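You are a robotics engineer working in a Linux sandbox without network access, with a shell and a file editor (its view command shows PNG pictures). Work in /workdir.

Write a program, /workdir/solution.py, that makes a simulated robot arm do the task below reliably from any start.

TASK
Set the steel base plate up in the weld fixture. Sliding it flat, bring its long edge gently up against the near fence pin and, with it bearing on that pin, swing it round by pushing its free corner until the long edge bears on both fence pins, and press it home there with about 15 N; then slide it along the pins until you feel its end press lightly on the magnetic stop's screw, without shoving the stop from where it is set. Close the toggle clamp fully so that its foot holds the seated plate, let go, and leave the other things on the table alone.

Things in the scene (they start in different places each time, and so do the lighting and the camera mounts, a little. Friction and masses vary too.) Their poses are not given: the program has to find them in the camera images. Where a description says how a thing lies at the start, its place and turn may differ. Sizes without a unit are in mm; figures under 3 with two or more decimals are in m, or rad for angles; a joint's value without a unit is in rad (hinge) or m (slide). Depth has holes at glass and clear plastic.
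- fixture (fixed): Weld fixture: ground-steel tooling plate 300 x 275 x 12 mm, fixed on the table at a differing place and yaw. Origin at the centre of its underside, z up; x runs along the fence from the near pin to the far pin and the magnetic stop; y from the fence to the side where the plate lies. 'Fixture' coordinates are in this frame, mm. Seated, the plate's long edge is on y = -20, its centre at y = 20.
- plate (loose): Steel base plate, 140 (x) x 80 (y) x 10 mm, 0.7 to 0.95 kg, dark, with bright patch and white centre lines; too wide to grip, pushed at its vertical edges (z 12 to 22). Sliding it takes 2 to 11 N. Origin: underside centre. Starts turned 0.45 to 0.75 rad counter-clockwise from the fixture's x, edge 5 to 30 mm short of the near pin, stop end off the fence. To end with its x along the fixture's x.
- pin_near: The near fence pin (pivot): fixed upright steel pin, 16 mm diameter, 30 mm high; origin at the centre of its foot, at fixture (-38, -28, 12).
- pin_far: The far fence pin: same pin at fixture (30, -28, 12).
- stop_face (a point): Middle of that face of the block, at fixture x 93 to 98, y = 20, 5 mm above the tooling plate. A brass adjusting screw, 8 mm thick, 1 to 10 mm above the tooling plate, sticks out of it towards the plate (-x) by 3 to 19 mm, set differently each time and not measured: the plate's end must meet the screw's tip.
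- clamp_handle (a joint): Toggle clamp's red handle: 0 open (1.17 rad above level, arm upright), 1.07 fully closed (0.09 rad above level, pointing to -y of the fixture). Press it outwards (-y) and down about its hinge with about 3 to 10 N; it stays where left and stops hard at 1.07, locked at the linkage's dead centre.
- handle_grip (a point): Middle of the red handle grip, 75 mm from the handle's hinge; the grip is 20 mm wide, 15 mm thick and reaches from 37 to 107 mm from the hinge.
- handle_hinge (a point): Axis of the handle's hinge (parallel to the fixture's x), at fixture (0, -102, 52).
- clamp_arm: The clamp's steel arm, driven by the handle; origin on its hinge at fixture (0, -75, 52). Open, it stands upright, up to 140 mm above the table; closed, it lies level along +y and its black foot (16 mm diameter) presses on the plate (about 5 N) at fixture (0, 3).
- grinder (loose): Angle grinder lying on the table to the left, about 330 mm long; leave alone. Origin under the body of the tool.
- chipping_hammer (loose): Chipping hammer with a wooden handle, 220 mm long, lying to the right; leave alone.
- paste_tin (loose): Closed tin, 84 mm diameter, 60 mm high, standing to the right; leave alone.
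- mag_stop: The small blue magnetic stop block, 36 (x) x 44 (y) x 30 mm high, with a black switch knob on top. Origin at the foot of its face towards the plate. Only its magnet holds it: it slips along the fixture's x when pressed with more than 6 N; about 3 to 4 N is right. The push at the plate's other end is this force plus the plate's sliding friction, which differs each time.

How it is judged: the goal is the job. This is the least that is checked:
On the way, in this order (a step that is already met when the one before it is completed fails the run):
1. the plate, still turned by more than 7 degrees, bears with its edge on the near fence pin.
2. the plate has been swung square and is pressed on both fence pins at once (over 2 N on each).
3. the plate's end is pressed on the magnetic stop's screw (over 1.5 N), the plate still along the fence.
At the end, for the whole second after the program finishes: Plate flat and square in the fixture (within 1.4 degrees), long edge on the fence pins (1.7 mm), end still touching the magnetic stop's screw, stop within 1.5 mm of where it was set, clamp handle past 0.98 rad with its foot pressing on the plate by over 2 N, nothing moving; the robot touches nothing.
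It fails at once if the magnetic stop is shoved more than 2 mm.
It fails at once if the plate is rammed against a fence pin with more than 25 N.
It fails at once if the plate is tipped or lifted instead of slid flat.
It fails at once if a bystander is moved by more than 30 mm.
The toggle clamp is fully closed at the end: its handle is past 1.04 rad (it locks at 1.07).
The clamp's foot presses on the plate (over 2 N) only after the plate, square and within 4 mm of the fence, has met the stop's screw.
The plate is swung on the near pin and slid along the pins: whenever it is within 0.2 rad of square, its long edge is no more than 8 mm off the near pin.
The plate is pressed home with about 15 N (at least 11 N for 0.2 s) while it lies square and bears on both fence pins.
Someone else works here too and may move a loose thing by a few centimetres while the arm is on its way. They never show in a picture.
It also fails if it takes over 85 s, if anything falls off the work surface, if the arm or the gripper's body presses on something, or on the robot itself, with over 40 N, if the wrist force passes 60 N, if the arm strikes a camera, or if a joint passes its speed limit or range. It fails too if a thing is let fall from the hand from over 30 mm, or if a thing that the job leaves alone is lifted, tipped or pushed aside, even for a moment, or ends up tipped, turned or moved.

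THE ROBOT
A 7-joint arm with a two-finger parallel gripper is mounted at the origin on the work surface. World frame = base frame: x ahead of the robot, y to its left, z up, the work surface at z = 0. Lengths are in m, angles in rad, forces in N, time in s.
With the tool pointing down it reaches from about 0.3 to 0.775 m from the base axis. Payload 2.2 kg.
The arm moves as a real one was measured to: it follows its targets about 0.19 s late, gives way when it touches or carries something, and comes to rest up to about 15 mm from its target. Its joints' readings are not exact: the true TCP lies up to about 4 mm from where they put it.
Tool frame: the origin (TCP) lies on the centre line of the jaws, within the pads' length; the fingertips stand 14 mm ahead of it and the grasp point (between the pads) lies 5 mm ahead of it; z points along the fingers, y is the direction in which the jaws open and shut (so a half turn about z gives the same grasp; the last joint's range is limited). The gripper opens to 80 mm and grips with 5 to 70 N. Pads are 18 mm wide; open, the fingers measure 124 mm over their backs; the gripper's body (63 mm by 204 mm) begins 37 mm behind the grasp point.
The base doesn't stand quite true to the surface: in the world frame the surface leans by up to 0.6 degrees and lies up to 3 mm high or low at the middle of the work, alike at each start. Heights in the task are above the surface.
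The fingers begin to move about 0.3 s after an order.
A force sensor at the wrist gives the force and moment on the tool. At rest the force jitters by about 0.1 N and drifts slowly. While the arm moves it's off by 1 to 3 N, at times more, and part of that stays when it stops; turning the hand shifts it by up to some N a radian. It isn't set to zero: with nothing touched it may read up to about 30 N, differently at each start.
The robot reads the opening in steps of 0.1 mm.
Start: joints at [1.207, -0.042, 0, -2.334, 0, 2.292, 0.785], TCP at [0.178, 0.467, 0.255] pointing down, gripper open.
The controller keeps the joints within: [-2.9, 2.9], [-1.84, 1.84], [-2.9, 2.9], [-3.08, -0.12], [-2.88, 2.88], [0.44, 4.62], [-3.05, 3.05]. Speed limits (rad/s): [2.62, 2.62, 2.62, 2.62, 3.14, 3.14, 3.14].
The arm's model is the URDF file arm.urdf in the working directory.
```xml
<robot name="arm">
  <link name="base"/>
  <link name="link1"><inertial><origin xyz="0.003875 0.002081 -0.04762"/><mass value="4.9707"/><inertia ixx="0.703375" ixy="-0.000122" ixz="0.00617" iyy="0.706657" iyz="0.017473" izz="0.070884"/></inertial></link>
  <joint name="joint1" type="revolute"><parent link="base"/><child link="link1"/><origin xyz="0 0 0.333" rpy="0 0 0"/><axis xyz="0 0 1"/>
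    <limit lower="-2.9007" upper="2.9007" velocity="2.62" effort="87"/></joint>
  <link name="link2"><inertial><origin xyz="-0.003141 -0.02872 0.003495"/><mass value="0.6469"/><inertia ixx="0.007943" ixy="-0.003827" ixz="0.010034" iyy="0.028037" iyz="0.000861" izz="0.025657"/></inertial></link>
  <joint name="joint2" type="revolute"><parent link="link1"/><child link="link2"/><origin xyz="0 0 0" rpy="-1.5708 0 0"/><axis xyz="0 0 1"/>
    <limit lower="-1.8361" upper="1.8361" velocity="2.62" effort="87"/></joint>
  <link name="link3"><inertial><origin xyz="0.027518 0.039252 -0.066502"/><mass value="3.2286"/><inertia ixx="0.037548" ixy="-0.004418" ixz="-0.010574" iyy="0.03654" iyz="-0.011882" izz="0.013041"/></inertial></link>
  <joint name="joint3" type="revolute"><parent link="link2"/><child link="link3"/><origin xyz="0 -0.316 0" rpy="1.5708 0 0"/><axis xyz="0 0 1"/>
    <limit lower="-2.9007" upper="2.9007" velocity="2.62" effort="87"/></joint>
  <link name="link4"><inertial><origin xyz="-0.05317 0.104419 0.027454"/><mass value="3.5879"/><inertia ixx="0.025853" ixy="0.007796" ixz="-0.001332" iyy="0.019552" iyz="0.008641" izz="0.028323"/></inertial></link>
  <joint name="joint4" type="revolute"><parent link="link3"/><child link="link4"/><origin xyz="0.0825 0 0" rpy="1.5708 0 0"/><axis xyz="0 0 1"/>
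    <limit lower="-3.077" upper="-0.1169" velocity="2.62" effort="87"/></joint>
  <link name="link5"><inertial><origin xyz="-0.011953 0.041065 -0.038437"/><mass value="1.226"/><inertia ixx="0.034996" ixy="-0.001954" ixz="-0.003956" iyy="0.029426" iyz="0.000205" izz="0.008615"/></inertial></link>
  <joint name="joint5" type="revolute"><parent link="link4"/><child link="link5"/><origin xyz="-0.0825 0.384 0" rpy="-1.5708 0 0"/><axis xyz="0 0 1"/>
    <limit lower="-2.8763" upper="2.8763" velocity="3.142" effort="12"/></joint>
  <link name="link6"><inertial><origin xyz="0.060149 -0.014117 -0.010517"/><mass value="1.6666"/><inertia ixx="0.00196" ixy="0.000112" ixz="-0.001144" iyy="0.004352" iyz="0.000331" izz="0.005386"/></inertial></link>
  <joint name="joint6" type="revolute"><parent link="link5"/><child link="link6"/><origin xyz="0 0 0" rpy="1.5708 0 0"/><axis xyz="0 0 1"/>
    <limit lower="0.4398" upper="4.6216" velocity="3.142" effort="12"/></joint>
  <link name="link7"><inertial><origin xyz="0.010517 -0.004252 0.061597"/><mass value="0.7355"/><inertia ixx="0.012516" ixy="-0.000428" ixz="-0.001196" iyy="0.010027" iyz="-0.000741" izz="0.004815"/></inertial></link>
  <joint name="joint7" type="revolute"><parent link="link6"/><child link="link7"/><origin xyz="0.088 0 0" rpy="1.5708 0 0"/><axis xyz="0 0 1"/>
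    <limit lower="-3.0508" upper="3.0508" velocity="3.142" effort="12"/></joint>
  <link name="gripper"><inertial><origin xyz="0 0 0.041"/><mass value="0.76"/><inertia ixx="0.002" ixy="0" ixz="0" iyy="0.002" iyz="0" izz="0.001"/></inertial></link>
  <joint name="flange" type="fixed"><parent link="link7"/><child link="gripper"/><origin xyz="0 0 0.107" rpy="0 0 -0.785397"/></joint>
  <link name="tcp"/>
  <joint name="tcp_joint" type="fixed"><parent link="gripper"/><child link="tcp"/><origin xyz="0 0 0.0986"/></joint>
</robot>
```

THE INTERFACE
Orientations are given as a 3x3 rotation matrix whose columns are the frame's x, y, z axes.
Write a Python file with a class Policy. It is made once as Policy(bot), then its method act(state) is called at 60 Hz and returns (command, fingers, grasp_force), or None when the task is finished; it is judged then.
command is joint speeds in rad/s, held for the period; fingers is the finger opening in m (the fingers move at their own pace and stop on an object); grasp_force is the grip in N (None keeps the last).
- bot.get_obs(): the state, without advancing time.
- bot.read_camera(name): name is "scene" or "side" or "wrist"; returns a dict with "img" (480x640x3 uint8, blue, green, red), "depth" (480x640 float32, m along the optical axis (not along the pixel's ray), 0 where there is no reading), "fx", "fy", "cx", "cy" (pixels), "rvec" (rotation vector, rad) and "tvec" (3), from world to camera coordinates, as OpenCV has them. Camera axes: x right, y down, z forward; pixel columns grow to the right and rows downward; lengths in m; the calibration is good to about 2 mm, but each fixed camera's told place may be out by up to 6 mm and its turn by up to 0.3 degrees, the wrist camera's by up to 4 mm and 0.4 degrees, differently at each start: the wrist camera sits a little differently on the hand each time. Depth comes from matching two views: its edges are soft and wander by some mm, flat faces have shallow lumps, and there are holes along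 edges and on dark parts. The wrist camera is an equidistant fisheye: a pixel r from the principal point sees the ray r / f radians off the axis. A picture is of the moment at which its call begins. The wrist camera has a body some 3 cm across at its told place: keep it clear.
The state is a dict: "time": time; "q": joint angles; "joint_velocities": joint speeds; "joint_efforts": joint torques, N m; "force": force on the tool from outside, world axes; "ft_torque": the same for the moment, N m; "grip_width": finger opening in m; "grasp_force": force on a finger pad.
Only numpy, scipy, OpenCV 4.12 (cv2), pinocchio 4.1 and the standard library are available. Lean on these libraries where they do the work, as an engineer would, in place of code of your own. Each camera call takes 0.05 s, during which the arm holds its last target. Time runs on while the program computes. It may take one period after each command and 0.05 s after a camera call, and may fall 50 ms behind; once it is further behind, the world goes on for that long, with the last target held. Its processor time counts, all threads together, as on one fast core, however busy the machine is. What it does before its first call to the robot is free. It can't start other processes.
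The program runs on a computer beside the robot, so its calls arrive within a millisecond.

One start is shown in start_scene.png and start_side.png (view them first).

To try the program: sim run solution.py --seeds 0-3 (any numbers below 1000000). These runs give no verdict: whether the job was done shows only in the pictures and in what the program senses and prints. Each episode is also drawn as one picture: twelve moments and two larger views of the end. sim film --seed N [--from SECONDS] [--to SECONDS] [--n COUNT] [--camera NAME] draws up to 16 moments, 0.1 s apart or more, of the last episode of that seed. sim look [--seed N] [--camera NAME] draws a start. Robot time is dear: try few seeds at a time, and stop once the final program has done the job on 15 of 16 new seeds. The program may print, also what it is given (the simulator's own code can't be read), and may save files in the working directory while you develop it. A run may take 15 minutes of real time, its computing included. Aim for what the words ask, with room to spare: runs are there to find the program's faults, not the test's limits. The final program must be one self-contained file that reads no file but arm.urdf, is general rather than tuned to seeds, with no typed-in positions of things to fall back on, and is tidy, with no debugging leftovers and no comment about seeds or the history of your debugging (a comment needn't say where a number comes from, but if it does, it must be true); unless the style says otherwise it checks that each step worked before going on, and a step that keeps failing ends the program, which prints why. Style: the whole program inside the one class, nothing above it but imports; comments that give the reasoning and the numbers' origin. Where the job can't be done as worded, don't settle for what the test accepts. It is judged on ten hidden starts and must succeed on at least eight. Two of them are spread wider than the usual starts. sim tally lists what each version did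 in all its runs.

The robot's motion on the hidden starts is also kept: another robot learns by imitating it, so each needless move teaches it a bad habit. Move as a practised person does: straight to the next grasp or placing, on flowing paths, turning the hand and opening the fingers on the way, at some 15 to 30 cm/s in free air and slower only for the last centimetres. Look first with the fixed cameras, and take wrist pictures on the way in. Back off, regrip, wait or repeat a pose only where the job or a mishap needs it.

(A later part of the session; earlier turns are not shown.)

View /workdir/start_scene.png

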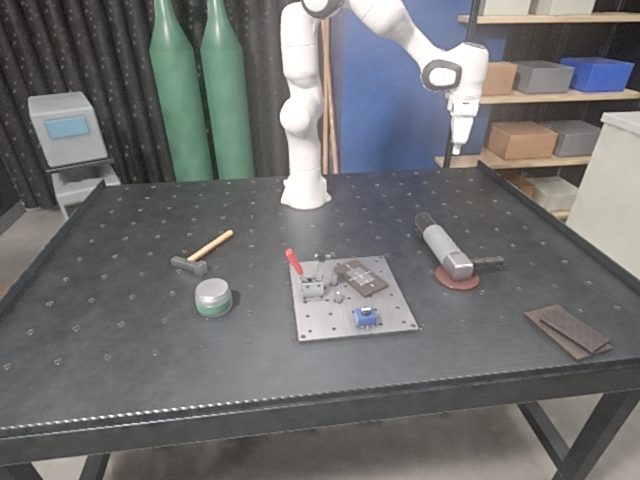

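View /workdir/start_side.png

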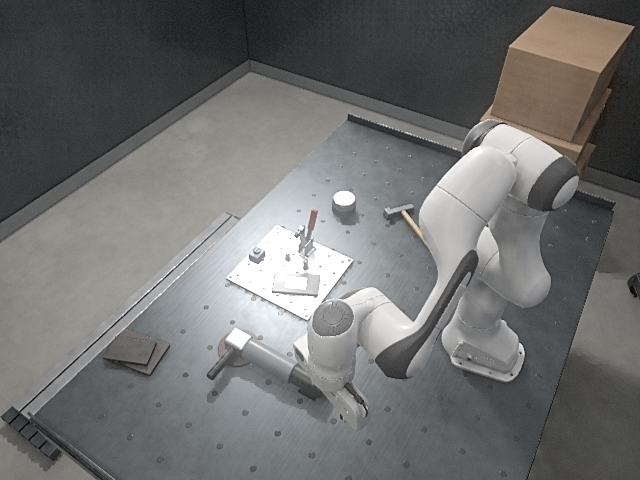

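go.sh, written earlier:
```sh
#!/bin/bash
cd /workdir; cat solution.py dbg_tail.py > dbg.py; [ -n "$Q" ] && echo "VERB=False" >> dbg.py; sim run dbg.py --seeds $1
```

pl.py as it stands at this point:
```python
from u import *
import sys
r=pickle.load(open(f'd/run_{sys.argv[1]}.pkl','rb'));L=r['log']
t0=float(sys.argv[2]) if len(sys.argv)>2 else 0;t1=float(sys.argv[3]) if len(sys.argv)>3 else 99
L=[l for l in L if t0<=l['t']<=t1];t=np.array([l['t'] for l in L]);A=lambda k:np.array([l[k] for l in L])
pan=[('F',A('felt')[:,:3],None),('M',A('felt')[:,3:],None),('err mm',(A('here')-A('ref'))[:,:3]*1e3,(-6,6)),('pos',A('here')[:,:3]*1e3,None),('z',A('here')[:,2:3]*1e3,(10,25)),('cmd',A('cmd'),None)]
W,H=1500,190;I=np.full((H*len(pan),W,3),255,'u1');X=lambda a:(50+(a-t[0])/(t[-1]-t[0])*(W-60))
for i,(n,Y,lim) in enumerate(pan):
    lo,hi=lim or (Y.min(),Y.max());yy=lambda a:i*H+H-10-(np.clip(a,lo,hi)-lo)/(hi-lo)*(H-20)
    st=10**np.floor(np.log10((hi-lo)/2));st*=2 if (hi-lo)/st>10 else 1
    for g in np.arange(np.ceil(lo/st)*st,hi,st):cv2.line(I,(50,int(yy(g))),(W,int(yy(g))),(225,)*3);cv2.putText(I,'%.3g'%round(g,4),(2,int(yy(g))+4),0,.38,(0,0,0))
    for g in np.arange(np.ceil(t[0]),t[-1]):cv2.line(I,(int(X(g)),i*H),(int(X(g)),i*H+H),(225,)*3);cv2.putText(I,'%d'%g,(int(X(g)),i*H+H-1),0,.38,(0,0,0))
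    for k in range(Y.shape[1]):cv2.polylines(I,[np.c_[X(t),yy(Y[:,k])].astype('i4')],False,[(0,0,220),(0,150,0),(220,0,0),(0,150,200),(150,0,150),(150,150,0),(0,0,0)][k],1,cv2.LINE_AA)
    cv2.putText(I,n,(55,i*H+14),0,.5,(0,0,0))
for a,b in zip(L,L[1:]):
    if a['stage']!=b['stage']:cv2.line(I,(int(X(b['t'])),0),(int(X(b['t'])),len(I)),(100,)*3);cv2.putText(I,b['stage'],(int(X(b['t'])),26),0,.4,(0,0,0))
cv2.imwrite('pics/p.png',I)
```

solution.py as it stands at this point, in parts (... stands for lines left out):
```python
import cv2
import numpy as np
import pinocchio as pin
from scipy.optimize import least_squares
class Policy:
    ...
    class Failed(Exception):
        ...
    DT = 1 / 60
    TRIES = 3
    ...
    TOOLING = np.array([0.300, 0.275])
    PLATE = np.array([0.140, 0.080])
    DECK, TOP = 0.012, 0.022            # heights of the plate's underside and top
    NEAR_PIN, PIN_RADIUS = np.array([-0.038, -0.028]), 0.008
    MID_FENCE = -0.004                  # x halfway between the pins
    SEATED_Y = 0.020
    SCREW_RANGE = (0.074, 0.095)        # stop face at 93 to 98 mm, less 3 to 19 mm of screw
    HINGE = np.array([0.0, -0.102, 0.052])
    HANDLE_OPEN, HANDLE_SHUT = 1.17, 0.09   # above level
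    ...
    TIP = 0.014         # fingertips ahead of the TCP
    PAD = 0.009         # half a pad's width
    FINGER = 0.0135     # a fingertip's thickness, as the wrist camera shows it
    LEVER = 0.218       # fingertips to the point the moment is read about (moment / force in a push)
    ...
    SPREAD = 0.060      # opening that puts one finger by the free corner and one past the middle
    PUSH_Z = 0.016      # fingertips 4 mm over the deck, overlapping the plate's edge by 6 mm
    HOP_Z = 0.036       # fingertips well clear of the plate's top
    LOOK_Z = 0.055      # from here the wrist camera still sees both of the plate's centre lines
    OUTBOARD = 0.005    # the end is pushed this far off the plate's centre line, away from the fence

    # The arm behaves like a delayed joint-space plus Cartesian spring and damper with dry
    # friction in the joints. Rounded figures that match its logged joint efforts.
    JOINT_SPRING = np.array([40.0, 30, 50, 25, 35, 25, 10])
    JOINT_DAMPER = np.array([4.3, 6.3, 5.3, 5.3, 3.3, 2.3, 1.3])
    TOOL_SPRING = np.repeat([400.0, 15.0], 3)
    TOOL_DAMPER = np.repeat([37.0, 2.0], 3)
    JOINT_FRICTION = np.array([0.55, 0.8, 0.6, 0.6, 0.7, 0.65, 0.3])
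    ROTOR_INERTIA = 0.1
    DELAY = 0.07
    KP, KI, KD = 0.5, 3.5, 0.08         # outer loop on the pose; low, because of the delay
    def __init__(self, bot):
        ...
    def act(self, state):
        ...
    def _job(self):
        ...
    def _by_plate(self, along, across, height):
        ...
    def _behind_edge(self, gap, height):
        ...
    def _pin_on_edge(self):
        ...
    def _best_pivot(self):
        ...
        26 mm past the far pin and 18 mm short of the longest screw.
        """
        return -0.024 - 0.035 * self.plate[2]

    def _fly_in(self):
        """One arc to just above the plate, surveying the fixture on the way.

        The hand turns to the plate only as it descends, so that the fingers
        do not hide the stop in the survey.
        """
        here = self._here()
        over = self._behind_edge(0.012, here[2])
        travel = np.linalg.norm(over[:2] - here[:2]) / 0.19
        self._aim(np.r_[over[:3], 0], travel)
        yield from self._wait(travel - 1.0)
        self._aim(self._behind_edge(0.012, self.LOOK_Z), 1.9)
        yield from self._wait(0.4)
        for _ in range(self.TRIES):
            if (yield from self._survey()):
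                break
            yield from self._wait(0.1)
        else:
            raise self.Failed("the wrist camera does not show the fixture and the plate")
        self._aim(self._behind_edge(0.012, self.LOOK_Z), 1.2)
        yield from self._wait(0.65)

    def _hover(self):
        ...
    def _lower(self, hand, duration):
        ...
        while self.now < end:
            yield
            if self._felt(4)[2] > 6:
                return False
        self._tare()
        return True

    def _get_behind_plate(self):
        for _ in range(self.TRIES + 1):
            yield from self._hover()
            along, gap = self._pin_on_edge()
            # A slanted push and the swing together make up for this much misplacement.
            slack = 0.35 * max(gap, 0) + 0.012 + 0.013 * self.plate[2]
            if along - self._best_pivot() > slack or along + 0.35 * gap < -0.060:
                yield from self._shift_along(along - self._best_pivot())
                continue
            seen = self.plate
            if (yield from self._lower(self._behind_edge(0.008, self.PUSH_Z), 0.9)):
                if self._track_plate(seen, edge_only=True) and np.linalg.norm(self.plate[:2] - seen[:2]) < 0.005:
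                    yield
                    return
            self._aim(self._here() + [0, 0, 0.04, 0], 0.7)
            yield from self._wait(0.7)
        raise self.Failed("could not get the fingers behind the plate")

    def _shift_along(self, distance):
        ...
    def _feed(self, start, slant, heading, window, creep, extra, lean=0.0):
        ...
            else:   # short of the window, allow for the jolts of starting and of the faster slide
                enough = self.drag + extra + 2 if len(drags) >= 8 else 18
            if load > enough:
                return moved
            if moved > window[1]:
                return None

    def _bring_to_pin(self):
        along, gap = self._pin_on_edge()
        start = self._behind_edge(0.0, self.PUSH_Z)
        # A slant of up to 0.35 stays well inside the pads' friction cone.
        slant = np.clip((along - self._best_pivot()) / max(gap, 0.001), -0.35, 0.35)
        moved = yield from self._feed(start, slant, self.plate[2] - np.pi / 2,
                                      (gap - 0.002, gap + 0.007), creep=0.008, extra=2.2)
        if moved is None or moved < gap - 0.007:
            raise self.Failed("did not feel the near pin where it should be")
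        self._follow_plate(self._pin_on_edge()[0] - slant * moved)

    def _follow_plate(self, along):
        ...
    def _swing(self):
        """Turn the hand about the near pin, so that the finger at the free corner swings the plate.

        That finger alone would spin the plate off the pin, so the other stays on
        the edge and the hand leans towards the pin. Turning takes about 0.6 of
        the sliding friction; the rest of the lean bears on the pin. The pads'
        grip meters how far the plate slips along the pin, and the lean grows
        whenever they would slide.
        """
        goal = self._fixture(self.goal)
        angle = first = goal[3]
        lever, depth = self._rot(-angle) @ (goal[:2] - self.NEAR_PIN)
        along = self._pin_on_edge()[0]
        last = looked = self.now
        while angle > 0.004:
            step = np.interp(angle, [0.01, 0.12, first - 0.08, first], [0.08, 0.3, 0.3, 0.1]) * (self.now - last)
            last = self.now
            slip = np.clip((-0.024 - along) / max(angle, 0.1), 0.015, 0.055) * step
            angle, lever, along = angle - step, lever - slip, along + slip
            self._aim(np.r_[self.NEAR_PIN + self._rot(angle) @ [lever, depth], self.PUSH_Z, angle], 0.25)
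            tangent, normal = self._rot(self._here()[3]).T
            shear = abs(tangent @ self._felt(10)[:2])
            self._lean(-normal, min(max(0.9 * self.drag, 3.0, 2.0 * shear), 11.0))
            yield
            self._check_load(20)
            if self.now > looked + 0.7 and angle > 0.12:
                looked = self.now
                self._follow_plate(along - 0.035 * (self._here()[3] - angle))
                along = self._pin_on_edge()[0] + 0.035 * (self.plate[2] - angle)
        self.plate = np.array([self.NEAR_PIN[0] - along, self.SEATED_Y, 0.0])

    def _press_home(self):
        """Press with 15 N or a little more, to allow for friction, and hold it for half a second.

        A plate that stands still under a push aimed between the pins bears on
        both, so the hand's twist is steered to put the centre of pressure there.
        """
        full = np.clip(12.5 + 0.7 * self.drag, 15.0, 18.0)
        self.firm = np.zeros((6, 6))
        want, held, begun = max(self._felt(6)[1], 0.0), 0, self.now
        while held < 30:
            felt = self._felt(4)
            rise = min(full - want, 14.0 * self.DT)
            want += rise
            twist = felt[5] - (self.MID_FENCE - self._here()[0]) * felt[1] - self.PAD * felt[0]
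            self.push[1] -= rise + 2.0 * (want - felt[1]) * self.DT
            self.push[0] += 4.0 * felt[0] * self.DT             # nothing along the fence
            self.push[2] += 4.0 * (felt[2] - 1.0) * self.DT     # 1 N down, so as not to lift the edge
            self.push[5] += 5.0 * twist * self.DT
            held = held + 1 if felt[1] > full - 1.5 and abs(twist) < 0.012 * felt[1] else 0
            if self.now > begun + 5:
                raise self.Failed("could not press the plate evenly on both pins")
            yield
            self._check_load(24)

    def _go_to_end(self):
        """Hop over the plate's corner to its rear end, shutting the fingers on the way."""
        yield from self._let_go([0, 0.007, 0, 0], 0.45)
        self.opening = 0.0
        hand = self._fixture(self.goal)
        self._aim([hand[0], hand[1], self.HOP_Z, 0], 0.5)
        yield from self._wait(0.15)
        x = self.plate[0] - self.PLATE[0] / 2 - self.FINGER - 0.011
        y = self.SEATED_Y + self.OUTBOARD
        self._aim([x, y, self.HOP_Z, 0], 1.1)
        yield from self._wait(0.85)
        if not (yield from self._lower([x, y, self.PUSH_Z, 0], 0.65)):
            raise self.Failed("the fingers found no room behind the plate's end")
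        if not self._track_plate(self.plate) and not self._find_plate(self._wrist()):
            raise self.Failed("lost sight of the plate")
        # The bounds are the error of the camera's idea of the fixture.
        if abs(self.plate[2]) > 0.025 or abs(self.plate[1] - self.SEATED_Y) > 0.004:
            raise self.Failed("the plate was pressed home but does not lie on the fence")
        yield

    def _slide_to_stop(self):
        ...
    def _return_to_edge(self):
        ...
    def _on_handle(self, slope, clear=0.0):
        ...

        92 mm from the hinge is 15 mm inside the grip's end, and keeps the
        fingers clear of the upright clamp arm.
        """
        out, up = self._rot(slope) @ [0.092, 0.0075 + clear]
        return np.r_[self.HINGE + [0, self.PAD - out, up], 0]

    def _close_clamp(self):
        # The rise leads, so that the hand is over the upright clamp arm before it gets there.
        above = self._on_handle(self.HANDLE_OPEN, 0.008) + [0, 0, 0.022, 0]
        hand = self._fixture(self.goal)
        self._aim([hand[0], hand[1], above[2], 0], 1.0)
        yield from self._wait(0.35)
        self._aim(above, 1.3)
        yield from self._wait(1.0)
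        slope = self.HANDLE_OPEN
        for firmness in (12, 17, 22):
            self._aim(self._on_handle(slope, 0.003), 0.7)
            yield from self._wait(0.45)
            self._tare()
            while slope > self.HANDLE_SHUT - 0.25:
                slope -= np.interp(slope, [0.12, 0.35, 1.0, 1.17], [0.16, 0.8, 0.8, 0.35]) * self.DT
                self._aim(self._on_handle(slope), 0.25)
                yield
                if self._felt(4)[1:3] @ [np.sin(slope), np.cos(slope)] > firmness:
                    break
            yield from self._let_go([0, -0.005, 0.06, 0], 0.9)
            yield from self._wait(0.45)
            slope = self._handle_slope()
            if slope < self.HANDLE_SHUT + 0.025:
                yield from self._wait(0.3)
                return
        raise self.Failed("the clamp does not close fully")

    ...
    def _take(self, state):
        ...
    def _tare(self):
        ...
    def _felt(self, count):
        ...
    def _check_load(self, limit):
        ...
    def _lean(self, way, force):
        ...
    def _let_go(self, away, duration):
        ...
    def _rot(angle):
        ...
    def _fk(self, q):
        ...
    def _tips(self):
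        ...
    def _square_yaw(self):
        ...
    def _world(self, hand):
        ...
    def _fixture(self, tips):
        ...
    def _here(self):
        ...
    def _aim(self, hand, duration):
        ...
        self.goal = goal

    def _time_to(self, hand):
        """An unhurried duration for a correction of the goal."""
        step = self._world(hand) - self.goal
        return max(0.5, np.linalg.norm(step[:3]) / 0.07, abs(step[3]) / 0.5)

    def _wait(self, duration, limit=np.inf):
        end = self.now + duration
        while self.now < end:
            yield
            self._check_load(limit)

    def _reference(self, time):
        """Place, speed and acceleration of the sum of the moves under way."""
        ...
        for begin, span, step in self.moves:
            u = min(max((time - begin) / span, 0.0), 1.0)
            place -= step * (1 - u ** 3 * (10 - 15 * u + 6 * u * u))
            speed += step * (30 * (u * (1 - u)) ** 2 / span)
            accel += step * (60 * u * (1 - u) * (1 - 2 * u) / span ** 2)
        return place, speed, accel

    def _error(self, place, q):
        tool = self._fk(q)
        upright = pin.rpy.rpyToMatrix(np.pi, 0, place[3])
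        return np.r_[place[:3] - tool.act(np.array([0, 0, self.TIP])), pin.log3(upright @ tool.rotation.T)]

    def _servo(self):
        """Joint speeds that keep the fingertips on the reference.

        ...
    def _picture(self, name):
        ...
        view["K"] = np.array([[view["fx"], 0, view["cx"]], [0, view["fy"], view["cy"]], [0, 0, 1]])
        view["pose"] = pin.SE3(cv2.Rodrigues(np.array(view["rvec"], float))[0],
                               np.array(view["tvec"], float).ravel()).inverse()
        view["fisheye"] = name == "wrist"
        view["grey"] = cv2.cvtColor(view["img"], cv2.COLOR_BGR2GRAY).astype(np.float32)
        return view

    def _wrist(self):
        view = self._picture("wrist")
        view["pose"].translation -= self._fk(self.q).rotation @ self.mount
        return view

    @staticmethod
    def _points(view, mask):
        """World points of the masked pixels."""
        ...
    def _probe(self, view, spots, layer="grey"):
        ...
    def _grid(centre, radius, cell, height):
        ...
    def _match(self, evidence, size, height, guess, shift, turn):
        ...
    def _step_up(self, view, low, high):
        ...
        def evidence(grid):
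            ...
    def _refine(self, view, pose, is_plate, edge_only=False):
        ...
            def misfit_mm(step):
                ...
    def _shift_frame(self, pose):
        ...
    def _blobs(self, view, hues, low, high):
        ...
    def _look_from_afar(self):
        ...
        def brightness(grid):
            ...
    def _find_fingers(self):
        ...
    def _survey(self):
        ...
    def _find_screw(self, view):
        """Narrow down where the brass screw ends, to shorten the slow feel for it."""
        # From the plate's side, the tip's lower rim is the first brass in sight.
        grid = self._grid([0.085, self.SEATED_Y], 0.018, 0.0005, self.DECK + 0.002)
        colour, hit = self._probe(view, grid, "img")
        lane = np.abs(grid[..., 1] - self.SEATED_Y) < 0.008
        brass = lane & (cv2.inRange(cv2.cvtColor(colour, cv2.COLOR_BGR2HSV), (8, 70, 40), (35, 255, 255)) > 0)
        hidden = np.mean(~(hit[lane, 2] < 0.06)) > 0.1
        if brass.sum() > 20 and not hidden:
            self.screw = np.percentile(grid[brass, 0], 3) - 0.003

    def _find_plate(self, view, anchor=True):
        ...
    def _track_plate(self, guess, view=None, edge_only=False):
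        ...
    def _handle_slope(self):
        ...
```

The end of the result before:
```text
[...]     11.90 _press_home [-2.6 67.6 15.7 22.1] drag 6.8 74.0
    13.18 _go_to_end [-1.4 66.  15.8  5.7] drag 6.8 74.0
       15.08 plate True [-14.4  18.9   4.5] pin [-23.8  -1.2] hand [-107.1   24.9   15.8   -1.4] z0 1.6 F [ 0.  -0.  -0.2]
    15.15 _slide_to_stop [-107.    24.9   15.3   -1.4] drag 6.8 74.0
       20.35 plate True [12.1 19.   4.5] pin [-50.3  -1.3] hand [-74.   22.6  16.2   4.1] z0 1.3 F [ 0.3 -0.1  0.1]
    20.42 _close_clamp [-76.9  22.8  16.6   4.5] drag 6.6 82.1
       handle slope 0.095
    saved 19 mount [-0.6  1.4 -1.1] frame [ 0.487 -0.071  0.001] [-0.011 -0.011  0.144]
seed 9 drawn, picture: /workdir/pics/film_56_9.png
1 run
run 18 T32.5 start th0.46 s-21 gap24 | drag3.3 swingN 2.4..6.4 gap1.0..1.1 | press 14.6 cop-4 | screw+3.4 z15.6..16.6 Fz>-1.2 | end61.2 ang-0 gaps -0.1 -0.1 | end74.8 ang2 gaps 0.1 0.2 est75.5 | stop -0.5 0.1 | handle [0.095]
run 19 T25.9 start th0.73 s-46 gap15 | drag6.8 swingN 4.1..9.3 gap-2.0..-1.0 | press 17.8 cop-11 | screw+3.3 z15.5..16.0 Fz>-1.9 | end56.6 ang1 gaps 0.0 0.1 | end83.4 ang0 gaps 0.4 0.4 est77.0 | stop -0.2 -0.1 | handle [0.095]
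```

```bash
cd /workdir; python3 - <<'E'
s=open('solution.py').read()
def rep(a,b):
    global s
    assert a in s,a
    s=s.replace(a,b)
rep("abs(self.plate[1] - self.SEATED_Y) > 0.004","abs(self.plate[1] - self.SEATED_Y) > 0.006")
rep("np.percentile(grid[brass, 0], 3) - 0.003","np.percentile(grid[brass, 0], 3) - 0.004    # less the picture's error")
rep("12.5 + 0.7 * self.drag","13.5 + 0.6 * self.drag")
open('solution.py','w').write(s)
s=open('pl.py').read()
s=s.replace("('M',A('felt')[:,3:],None)","('speed cm/s',np.array([[100*np.linalg.norm(pin.computeFrameJacobian(m,d,l['q'],f,pin.LOCAL_WORLD_ALIGNED)[:3]@l['v'])] for l in L]),None)")
open('pl.py','w').write(s)
E
Q=1 ./go.sh 10; python3 pl.py 20; python3 audit.py 20
```

View /workdir/pics/p.png

```text
seed 10: ran (23.15 s)
  peaks (forces smoothed over 0.04 s; joint_speed as a share of its limit): {'wrist_N': 18.15, 'joint_speed': 0.31}
  printed:
       handle slope 0.094
    saved 20 mount [-2.7 -2.3  1.8] frame [ 0.539 -0.025  0.001] [-0.011 -0.011 -0.169]
seed 10 drawn, picture: /workdir/pics/film_57_10.png
1 run
run 20 T21.7 start th0.70 s-39 gap13 | drag5.2 swingN 4.1..8.2 gap0.0..0.5 | press 17.3 cop-8 | screw+3.3 z15.6..16.3 Fz>-1.5 | end55.4 ang1 gaps 0.1 0.2 | end76.9 ang1 gaps 0.0 0.1 est76.5 | stop -0.6 -0.0 | handle [0.094]
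```

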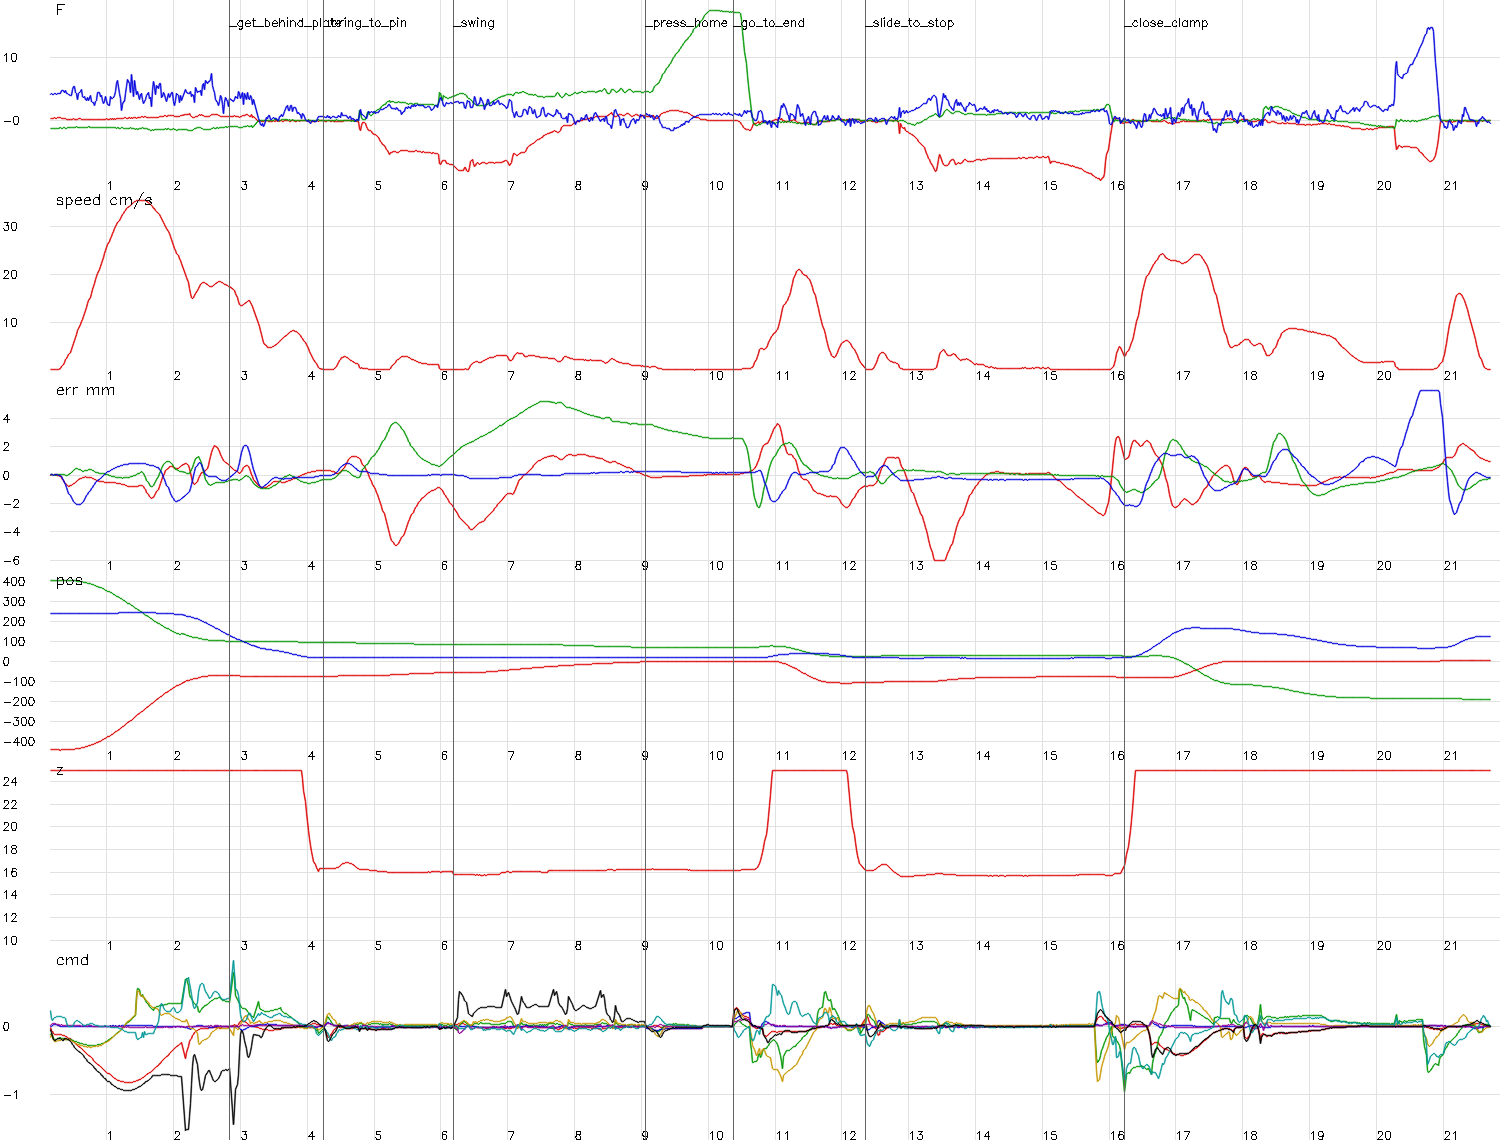

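```bash
cd /workdir; python3 - <<'E'
s=open('solution.py').read()
def rep(a,b):
    global s
    assert a in s,a
    s=s.replace(a,b)
rep("here[:2]) / 0.19\n","here[:2]) / 0.16     # a minimum-jerk move then peaks at 0.3 m/s\n")
rep("Rounded figures that match its logged joint efforts.","Round figures, close to a fit of its joint efforts.")
rep('''        The hand turns to the plate only''','''        The hand turns to the plate only''')
rep('''        """Turn the hand about the near pin, so that the finger at the free corner swings the plate.

        That finger alone would spin the plate off the pin, so the other stays on
        the edge and the hand leans towards the pin.''','''        """Turn the hand about the near pin, so that the finger by the free corner swings the plate.

        That finger alone would barely load the pin, so the other stays on the
        edge and the hand leans towards the pin.''')
rep('''        above = self._on_handle(''','''        above = self._on_handle(''')
rep('''    def _close_clamp(self):
''','''    def _close_clamp(self):
        """Press the handle along its arc until it stalls, and see on lifting off that it lies shut.

        Closing takes up to 10 N, so more than that means the hard stop.
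        """
''')
rep('''    def _get_behind_plate(self):
''','''    def _get_behind_plate(self):
        """Bring the fingertips down behind the long edge, and see that the plate is still there."""
''')
rep('''    def _bring_to_pin(self):
''','''    def _bring_to_pin(self):
        """Push with both fingers, which keeps the plate's turn, until the near pin is felt."""
''')
rep('''    def _wait(self, duration, limit=np.inf):
''','''    def _wait(self, duration, limit=np.inf):
        """Let the moves under way run on."""
''')
rep('''    def _wrist(self):
''','''    def _wrist(self):
        """A wrist picture, its pose corrected for the camera's mounting error."""
''')
rep('''    def _error(self, place, q):
''','''    def _error(self, place, q):
        """The twist from the hand at joint angles q to an upright hand at `place`."""
''')
open('solution.py','w').write(s)
E
sed -n 88,400p solution.py; awk 'length>120' solution.py
```

```bash
cd /workdir; Q=1 ./go.sh 2000-2007 | grep -v -e drawn -e printed -e slope; python3 audit.py $(seq 21 28) 2>/dev/null
```

```text
        self.rub = np.zeros(7)              # torque that offsets the joints' friction
        self.job = self._job()

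    def act(self, state):
        self._take(state)
        try:
            next(self.job)
        except StopIteration:
            return None
        return self._servo(), self.opening, 20.0

    # ---------------------------------------------------------------- the job

    def _job(self):
        try:
            self._look_from_afar()
            yield from self._fly_in()
            yield from self._get_behind_plate()
            yield from self._bring_to_pin()
            yield from self._swing()
            for attempt in range(self.TRIES):
                if attempt:
                    yield from self._return_to_edge()
                yield from self._press_home()
                yield from self._go_to_end()
                if (yield from self._slide_to_stop()):
                    break
            else:
                raise self.Failed("the plate keeps leaving the fence as it slides")
            yield from self._close_clamp()
        except self.Failed as why:
            print("Stopped:", why)
            yield from self._let_go([0, 0, 0.03, 0], 0.8)
            yield from self._wait(0.6)

    def _by_plate(self, along, across, height):
        """The hand, turned like the plate, at a point given in the plate's frame."""
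        return np.r_[self.plate[:2] + self._rot(self.plate[2]) @ [along, across], height, self.plate[2]]

    def _behind_edge(self, gap, height):
        """The hand behind the outer long edge, a little towards the free corner."""
        return self._by_plate(0.012, self.PLATE[1] / 2 + self.PAD + gap, height)

    def _pin_on_edge(self):
        """Where along the plate the near pin stands, and how far off the long edge."""
        along, across = self._rot(-self.plate[2]) @ (self.NEAR_PIN - self.plate[:2])
        return along, -across - self.PLATE[1] / 2 - self.PIN_RADIUS

    def _best_pivot(self):
        """Where along the plate the pin should first touch it.

        A plate swung on the pin slips back along it by some 35 mm a radian. It
        should come square with the pin 24 mm behind its middle: its end is then
        26 mm past the far pin and 18 mm short of the longest screw.
        """
        return -0.024 - 0.035 * self.plate[2]

    def _fly_in(self):
        """One arc to just above the plate, surveying the fixture on the way.

        The hand turns to the plate only as it descends, so that the fingers
        do not hide the stop in the survey.
        """
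        here = self._here()
        over = self._behind_edge(0.012, here[2])
        travel = np.linalg.norm(over[:2] - here[:2]) / 0.16     # a minimum-jerk move then peaks at 0.3 m/s
        self._aim(np.r_[over[:3], 0], travel)
        yield from self._wait(travel - 1.0)
        self._aim(self._behind_edge(0.012, self.LOOK_Z), 1.9)
        yield from self._wait(0.4)
        for _ in range(self.TRIES):
            if (yield from self._survey()):
                break
            yield from self._wait(0.1)
        else:
            raise self.Failed("the wrist camera does not show the fixture and the plate")
        self._aim(self._behind_edge(0.012, self.LOOK_Z), 1.2)
        yield from self._wait(0.65)

    def _hover(self):
        """Keep looking at the plate, which may get moved, until the hand is over its place."""
        for _ in range(12):
            if self._find_plate(self._wrist()):
                hover = self._behind_edge(0.012, self.LOOK_Z)
                self._aim(hover, self._time_to(hover))
                yield
                miss = self._here() - hover
                if np.linalg.norm(miss[:2]) < 0.005 and miss[2] < 0.03:
                    return
            else:
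                self._aim(self._behind_edge(0.012, 2 * self.LOOK_Z), 0.6)
            yield from self._wait(0.3)
        raise self.Failed("the plate is out of sight or does not lie still")

    def _lower(self, hand, duration):
        """Lower the fingertips beside the plate. False if they land on something."""
        self._tare()
        self._aim(hand, duration)
        end = self.now + duration
        while self.now < end:
            yield
            if self._felt(4)[2] > 6:
                return False
        self._tare()
        return True

    def _get_behind_plate(self):
        """Bring the fingertips down behind the long edge, and see that the plate is still there."""
        for _ in range(self.TRIES + 1):
            yield from self._hover()
            along, gap = self._pin_on_edge()
            # A slanted push and the swing together make up for this much misplacement.
            slack = 0.35 * max(gap, 0) + 0.012 + 0.013 * self.plate[2]
            if along - self._best_pivot() > slack or along + 0.35 * gap < -0.060:
                yield from self._shift_along(along - self._best_pivot())
                continue
            seen = self.plate
            if (yield from self._lower(self._behind_edge(0.008, self.PUSH_Z), 0.9)):
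                if self._track_plate(seen, edge_only=True) and np.linalg.norm(self.plate[:2] - seen[:2]) < 0.005:
                    yield
                    return
            self._aim(self._here() + [0, 0, 0.04, 0], 0.7)
            yield from self._wait(0.7)
        raise self.Failed("could not get the fingers behind the plate")

    def _shift_along(self, distance):
        """Push the plate lengthwise at one end, if it lies too far along to pivot on the pin."""
        way = np.sign(distance)
        self.opening = 0.0
        end = -way * (self.PLATE[0] / 2 + self.FINGER)
        clear = end - way * 0.010
        self._aim(self._by_plate(clear, 0, self.HOP_Z), 1.2)
        yield from self._wait(1.0)
        if (yield from self._lower(self._by_plate(clear, 0, self.PUSH_Z), 0.7)):
            duration = (abs(distance) + 0.010) / 0.02
            self._aim(self._by_plate(end + distance, 0, self.PUSH_Z), duration)
            yield from self._wait(duration + 0.2, limit=16)
            self.plate = self._by_plate(distance, 0, 0)[[0, 1, 3]]
        yield from self._let_go(np.r_[self._rot(self.plate[2]) @ [-way * 0.006, 0], 0.025, 0], 0.6)
        yield from self._wait(0.1)
        self.opening = self.SPREAD
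        self._aim(self._behind_edge(0.012, self.LOOK_Z), 1.2)
        yield from self._wait(1.0)

    def _feed(self, start, slant, heading, window, creep, extra, lean=0.0):
        """Slide the plate until it meets something, and press on that with `extra` N.

        The fingers touch the plate at hand pose `start` and push towards
        `heading`, drifting left by `slant`, or leaning right with the share
        `lean` of the push. The obstacle lies within `window` of travel,
        which is covered at the speed `creep`. Friction is sampled by distance,
        not time, so that the load on a stalled plate does not count as friction.
        Returns the travel, or None if nothing was met.
        """
        ahead, left = self._rot(heading).T
        fed = ahead @ (self._fixture(self.goal) - start)[:2]
        drags, sampled = [], 0.001
        while True:
            speed = min(np.interp(fed, [-0.005, -0.002, 0.002, 0.006], [0.025, 0.012, 0.012, 0.025]),
                        np.interp(window[0] - fed, [0, 0.008], [creep, 0.025]))
            fed += speed * self.DT
            self._aim(start + np.r_[fed * ahead + max(fed, 0) * slant * left, 0, 0], 0.25)
            yield
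            load = -ahead @ self._felt(3)[:2]
            moved = ahead @ (self._here() - start)[:2]
            if lean and load > 1.5:
                self._lean(-left, lean * load)
            if moved > sampled and load > 1.0:
                sampled = moved + 0.00025
                drags.append(load)
                if len(drags) >= 8:
                    self.drag = np.median(drags[-24:])
            if moved > window[0] - 0.002:
                enough = self.drag + extra
            else:   # short of the window, allow for the jolts of starting and of the faster slide
                enough = self.drag + extra + 2 if len(drags) >= 8 else 18
            if load > enough:
                return moved
            if moved > window[1]:
                return None

    def _bring_to_pin(self):
        """Push with both fingers, which keeps the plate's turn, until the near pin is felt."""
        along, gap = self._pin_on_edge()
        start = self._behind_edge(0.0, self.PUSH_Z)
        # A slant of up to 0.35 stays well inside the pads' friction cone.
        slant = np.clip((along - self._best_pivot()) / max(gap, 0.001), -0.35, 0.35)
        moved = yield from self._feed(start, slant, self.plate[2] - np.pi / 2,
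                                      (gap - 0.002, gap + 0.007), creep=0.008, extra=2.2)
        if moved is None or moved < gap - 0.007:
            raise self.Failed("did not feel the near pin where it should be")
        self._follow_plate(self._pin_on_edge()[0] - slant * moved)

    def _follow_plate(self, along):
        """Update the pose of the plate while it is held between the fingers and the near pin."""
        turn = self._here()[3]
        guess = np.r_[self.NEAR_PIN + self._rot(turn) @ [-along, self.PLATE[1] / 2 + self.PIN_RADIUS], turn]
        if not self._track_plate(guess, edge_only=True):
            self.plate = guess
        if abs(self._pin_on_edge()[1]) > 0.006:
            raise self.Failed("the plate is not bearing on the near pin")

    def _swing(self):
        """Turn the hand about the near pin, so that the finger by the free corner swings the plate.

        That finger alone would barely load the pin, so the other stays on the
        edge and the hand leans towards the pin. Turning takes about 0.6 of
        the sliding friction; the rest of the lean bears on the pin. The pads'
        grip meters how far the plate slips along the pin, and the lean grows
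        whenever they would slide.
        """
        goal = self._fixture(self.goal)
        angle = first = goal[3]
        lever, depth = self._rot(-angle) @ (goal[:2] - self.NEAR_PIN)
        along = self._pin_on_edge()[0]
        last = looked = self.now
        while angle > 0.004:
            step = np.interp(angle, [0.01, 0.12, first - 0.08, first], [0.08, 0.3, 0.3, 0.1]) * (self.now - last)
            last = self.now
            slip = np.clip((-0.024 - along) / max(angle, 0.1), 0.015, 0.055) * step
            angle, lever, along = angle - step, lever - slip, along + slip
            self._aim(np.r_[self.NEAR_PIN + self._rot(angle) @ [lever, depth], self.PUSH_Z, angle], 0.25)
            tangent, normal = self._rot(self._here()[3]).T
            shear = abs(tangent @ self._felt(10)[:2])
            self._lean(-normal, min(max(0.9 * self.drag, 3.0, 2.0 * shear), 11.0))
            yield
            self._check_load(20)
            if self.now > looked + 0.7 and angle > 0.12:
                looked = self.now
                self._follow_plate(along - 0.035 * (self._here()[3] - angle))
                along = self._pin_on_edge()[0] + 0.035 * (self.plate[2] - angle)
        self.plate = np.array([self.NEAR_PIN[0] - along, self.SEATED_Y, 0.0])

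    def _press_home(self):
        """Press with 15 N or a little more, to allow for friction, and hold it for half a second.

        A plate that stands still under a push aimed between the pins bears on
        both, so the hand's twist is steered to put the centre of pressure there.
        """
        full = np.clip(13.5 + 0.6 * self.drag, 15.0, 18.0)
        self.firm = np.zeros((6, 6))
        want, held, begun = max(self._felt(6)[1], 0.0), 0, self.now
        while held < 30:
            felt = self._felt(4)
            rise = min(full - want, 14.0 * self.DT)
            want += rise
            twist = felt[5] - (self.MID_FENCE - self._here()[0]) * felt[1] - self.PAD * felt[0]
            self.push[1] -= rise + 2.0 * (want - felt[1]) * self.DT
            self.push[0] += 4.0 * felt[0] * self.DT             # nothing along the fence
            self.push[2] += 4.0 * (felt[2] - 1.0) * self.DT     # 1 N down, so as not to lift the edge
            self.push[5] += 5.0 * twist * self.DT
            held = held + 1 if felt[1] > full - 1.5 and abs(twist) < 0.012 * felt[1] else 0
            if self.now > begun + 5:
                raise self.Failed("could not press the plate evenly on both pins")
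            yield
            self._check_load(24)

    def _go_to_end(self):
        """Hop over the plate's corner to its rear end, shutting the fingers on the way."""
        yield from self._let_go([0, 0.007, 0, 0], 0.45)
        self.opening = 0.0
        hand = self._fixture(self.goal)
        self._aim([hand[0], hand[1], self.HOP_Z, 0], 0.5)
        yield from self._wait(0.15)
        x = self.plate[0] - self.PLATE[0] / 2 - self.FINGER - 0.011
        y = self.SEATED_Y + self.OUTBOARD
        self._aim([x, y, self.HOP_Z, 0], 1.1)
        yield from self._wait(0.85)
        if not (yield from self._lower([x, y, self.PUSH_Z, 0], 0.65)):
            raise self.Failed("the fingers found no room behind the plate's end")
        if not self._track_plate(self.plate) and not self._find_plate(self._wrist()):
            raise self.Failed("lost sight of the plate")
        # The bounds are the error of the camera's idea of the fixture.
        if abs(self.plate[2]) > 0.025 or abs(self.plate[1] - self.SEATED_Y) > 0.006:
            raise self.Failed("the plate was pressed home but does not lie on the fence")
        yield

    def _slide_to_stop(self):
        """Slide the plate on to the screw. True if it is then still on the fence."""
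        seated = self.plate
        rear, front = seated[0] - self.PLATE[0] / 2, seated[0] + self.PLATE[0] / 2
        start = np.array([rear - self.FINGER, seated[1] + self.OUTBOARD, self.PUSH_Z, seated[2]])
        window = (self.screw - front - 0.002, self.SCREW_RANGE[1] - front + 0.005)
        # Leaning towards the fence from just outboard keeps the plate on both pins.
        # The load goes on rising by some 0.6 N before the release takes hold: 3.4 N in all.
        moved = yield from self._feed(start, 0.0, 0.0, window, creep=0.004, extra=2.8, lean=0.22)
        if moved is None or front + moved < self.SCREW_RANGE[0] - 0.006:
            raise self.Failed("did not feel the stop's screw where it should be")
        yield from self._let_go([-0.007, 0, 0.002, 0], 0.4)
        self._aim(self._fixture(self.goal) + [0, 0, self.HOP_Z - self.PUSH_Z, 0], 0.6)
        yield from self._wait(0.1)
        if not self._track_plate(seated + [moved, 0, 0]):
            raise self.Failed("lost sight of the plate")
        yield
        self.screw = self.plate[0] + self.PLATE[0] / 2
        # Compared with the picture taken when it was seated, so that camera errors cancel.
        return self.plate[1] - seated[1] < 0.0012 and abs(self.plate[2] - seated[2]) < 0.016

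    def _return_to_edge(self):
        """Go back to the long edge and touch it, to press the plate home again."""
        self.opening = self.SPREAD
        yield from self._wait(0.3)
        edge = self.plate[1] + self.PLATE[1] / 2 + self.PAD
        self._aim([self.MID_FENCE, edge + 0.010, self.HOP_Z, 0], 1.1)
        yield from self._wait(0.9)
        if not (yield from self._lower([self.MID_FENCE, edge + 0.010, self.PUSH_Z, 0], 0.65)):
            raise self.Failed("the fingers found no room behind the plate's edge")
        self._aim([self.MID_FENCE, self.SEATED_Y + self.PLATE[1] / 2 + self.PAD, self.PUSH_Z, 0], 1.0)
        yield from self._wait(1.0, limit=16)
        self.plate = np.array([self.plate[0], self.SEATED_Y, 0.0])

    def _on_handle(self, slope, clear=0.0):
        """The hand with its fingertips' leading edge on the grip's upper face.
        # The pads' faces, some 17 mm square in the depth picture, are centred on the grasp point, 5 mm ahead of the TCP.
        out, up = cv2.fitLine(np.c_[-y[grip], z[grip]].astype(np.float32) * 1e3, cv2.DIST_WELSCH, 1.0, 0.01, 0.001)[:2, 0]
```

```text
seed 2000: ran (23.9 s, 0.05 s of it while the program computed)
  peaks (forces smoothed over 0.04 s; joint_speed as a share of its limit): {'wrist_N': 17.56, 'joint_speed': 0.29}
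    saved 22 mount [-0.5 -1.  -1. ] frame [ 0.521 -0.006  0.001] [-0.011 -0.015  0.007]
seed 2001: ran (25.27 s, 0.1 s of it while the program computed)
  peaks (forces smoothed over 0.04 s; joint_speed as a share of its limit): {'wrist_N': 16.07, 'joint_speed': 0.32}
    saved 24 mount [-3.1 -3.  -0.4] frame [ 0.609 -0.118  0.002] [-0.02  -0.005  0.235]
seed 2002: ran (24.21 s, 0.09 s of it while the program computed)
  peaks (forces smoothed over 0.04 s; joint_speed as a share of its limit): {'wrist_N': 16.35, 'joint_speed': 0.3}
    saved 23 mount [ 1.9 -1.2 -0.2] frame [0.598 0.068 0.002] [-0.013 -0.014 -0.173]
seed 2003: ran (22.93 s, 0.08 s of it while the program computed)
  peaks (forces smoothed over 0.04 s; joint_speed as a share of its limit): {'wrist_N': 17.64, 'joint_speed': 0.36}
    saved 21 mount [-2.4 -2.1  3.1] frame [0.524 0.03  0.001] [-0.016 -0.006  0.254]
seed 2004: ran (24.75 s, 0.07 s of it while the program computed)
  peaks (forces smoothed over 0.04 s; joint_speed as a share of its limit): {'wrist_N': 16.67, 'joint_speed': 0.3}
    saved 25 mount [ 0.3 -1.8  2.3] frame [ 0.59  -0.146  0.002] [-0.016 -0.006  0.088]
seed 2005: ran (23.88 s)
  peaks (forces smoothed over 0.04 s; joint_speed as a share of its limit): {'wrist_N': 16.96, 'joint_speed': 0.33}
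    saved 27 mount [ 0.8  1.7 -0. ] frame [0.606 0.072 0.002] [-0.013 -0.013  0.205]
seed 2006: ran (23.82 s)
  peaks (forces smoothed over 0.04 s; joint_speed as a share of its limit): {'wrist_N': 17.56, 'joint_speed': 0.29}
    saved 26 mount [-1.6 -2.2 -0.6] frame [0.624 0.021 0.002] [-0.015 -0.011 -0.066]
seed 2007: ran (24.35 s, 0.05 s of it while the program computed)
  peaks (forces smoothed over 0.04 s; joint_speed as a share of its limit): {'wrist_N': 17.1, 'joint_speed': 0.31}
    saved 28 mount [-1.9  1.4  0.9] frame [ 0.574 -0.119  0.003] [-0.016 -0.013  0.085]
8 run
run 21 T21.4 start th0.52 s-32 gap16 | drag5.9 swingN 4.9..9.4 gap-0.1..0.3 | press 17.4 cop-5 | screw+3.2 z15.6..16.4 Fz>-1.8 | end58.9 ang6 gaps 0.5 0.9 | end80.0 ang2 gaps 0.2 0.3 est80.5 | stop -0.5 -0.2 | handle [0.092]
run 22 T22.4 start th0.57 s-33 gap17 | drag5.8 swingN 4.5..9.0 gap-0.4..0.0 | press 17.3 cop-3 | screw+3.3 z15.5..16.7 Fz>-1.1 | noholes | end91.6 ang-0 gaps 0.1 0.1 est91.5 | stop -0.4 -1.7 | handle [0.095]
run 23 T22.7 start th0.50 s-28 gap19 | drag3.2 swingN 2.3..6.2 gap0.3..0.7 | press 15.2 cop-4 | screw+3.4 z15.4..16.4 Fz>-0.6 | end57.3 ang0 gaps 0.2 0.2 | end88.2 ang1 gaps 0.3 0.4 est85.5 | stop -0.3 -1.6 | handle [0.093]
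run 24 T23.7 start th0.68 s-39 gap15 | drag3.5 swingN 1.9..6.8 gap-0.9..-0.7 | press 15.4 cop-2 | screw+3.3 z15.5..16.4 Fz>-1.1 | end54.4 ang0 gaps 0.6 0.6 | end81.6 ang-0 gaps 0.0 -0.0 est81.0 | stop -0.6 0.4 | handle [0.091]
run 25 T23.2 start th0.61 s-34 gap15 | drag3.9 swingN 2.3..7.6 gap0.2..0.4 | press 16.3 cop-11 | screw+3.3 z15.5..16.4 Fz>-1.4 | end55.5 ang-1 gaps 0.6 0.5 | end83.7 ang-1 gaps 0.2 0.2 est83.5 | stop -3.8 -0.7 | handle [0.091]
run 26 T22.4 start th0.57 s-33 gap24 | drag5.5 swingN 4.1..8.9 gap-0.1..0.0 | press 17.3 cop-3 | screw+3.4 z15.5..16.5 Fz>-0.6 | end55.8 ang-1 gaps 0.2 0.2 | end80.8 ang-0 gaps -0.1 -0.1 est81.0 | stop -0.8 0.6 | handle [0.093]
run 27 T22.4 start th0.65 s-35 gap21 | drag4.2 swingN 3.2..7.6 gap0.1..0.4 | press 16.7 cop-8 | screw+3.3 z15.6..16.3 Fz>-0.8 | end55.1 ang1 gaps -0.1 -0.1 | end84.6 ang1 gaps 0.1 0.2 est83.5 | stop -0.4 -0.8 | handle [0.094]
run 28 T22.9 start th0.48 s-25 gap25 | drag4.9 swingN 7.1..8.9 gap0.3..0.5 | press 16.8 cop-8 | screw+3.3 z15.6..16.3 Fz>-0.5 | end60.6 ang-0 gaps -0.1 -0.1 | end89.3 ang-1 gaps 0.2 0.1 est88.5 | stop 0.7 0.6 | handle [0.09]
```

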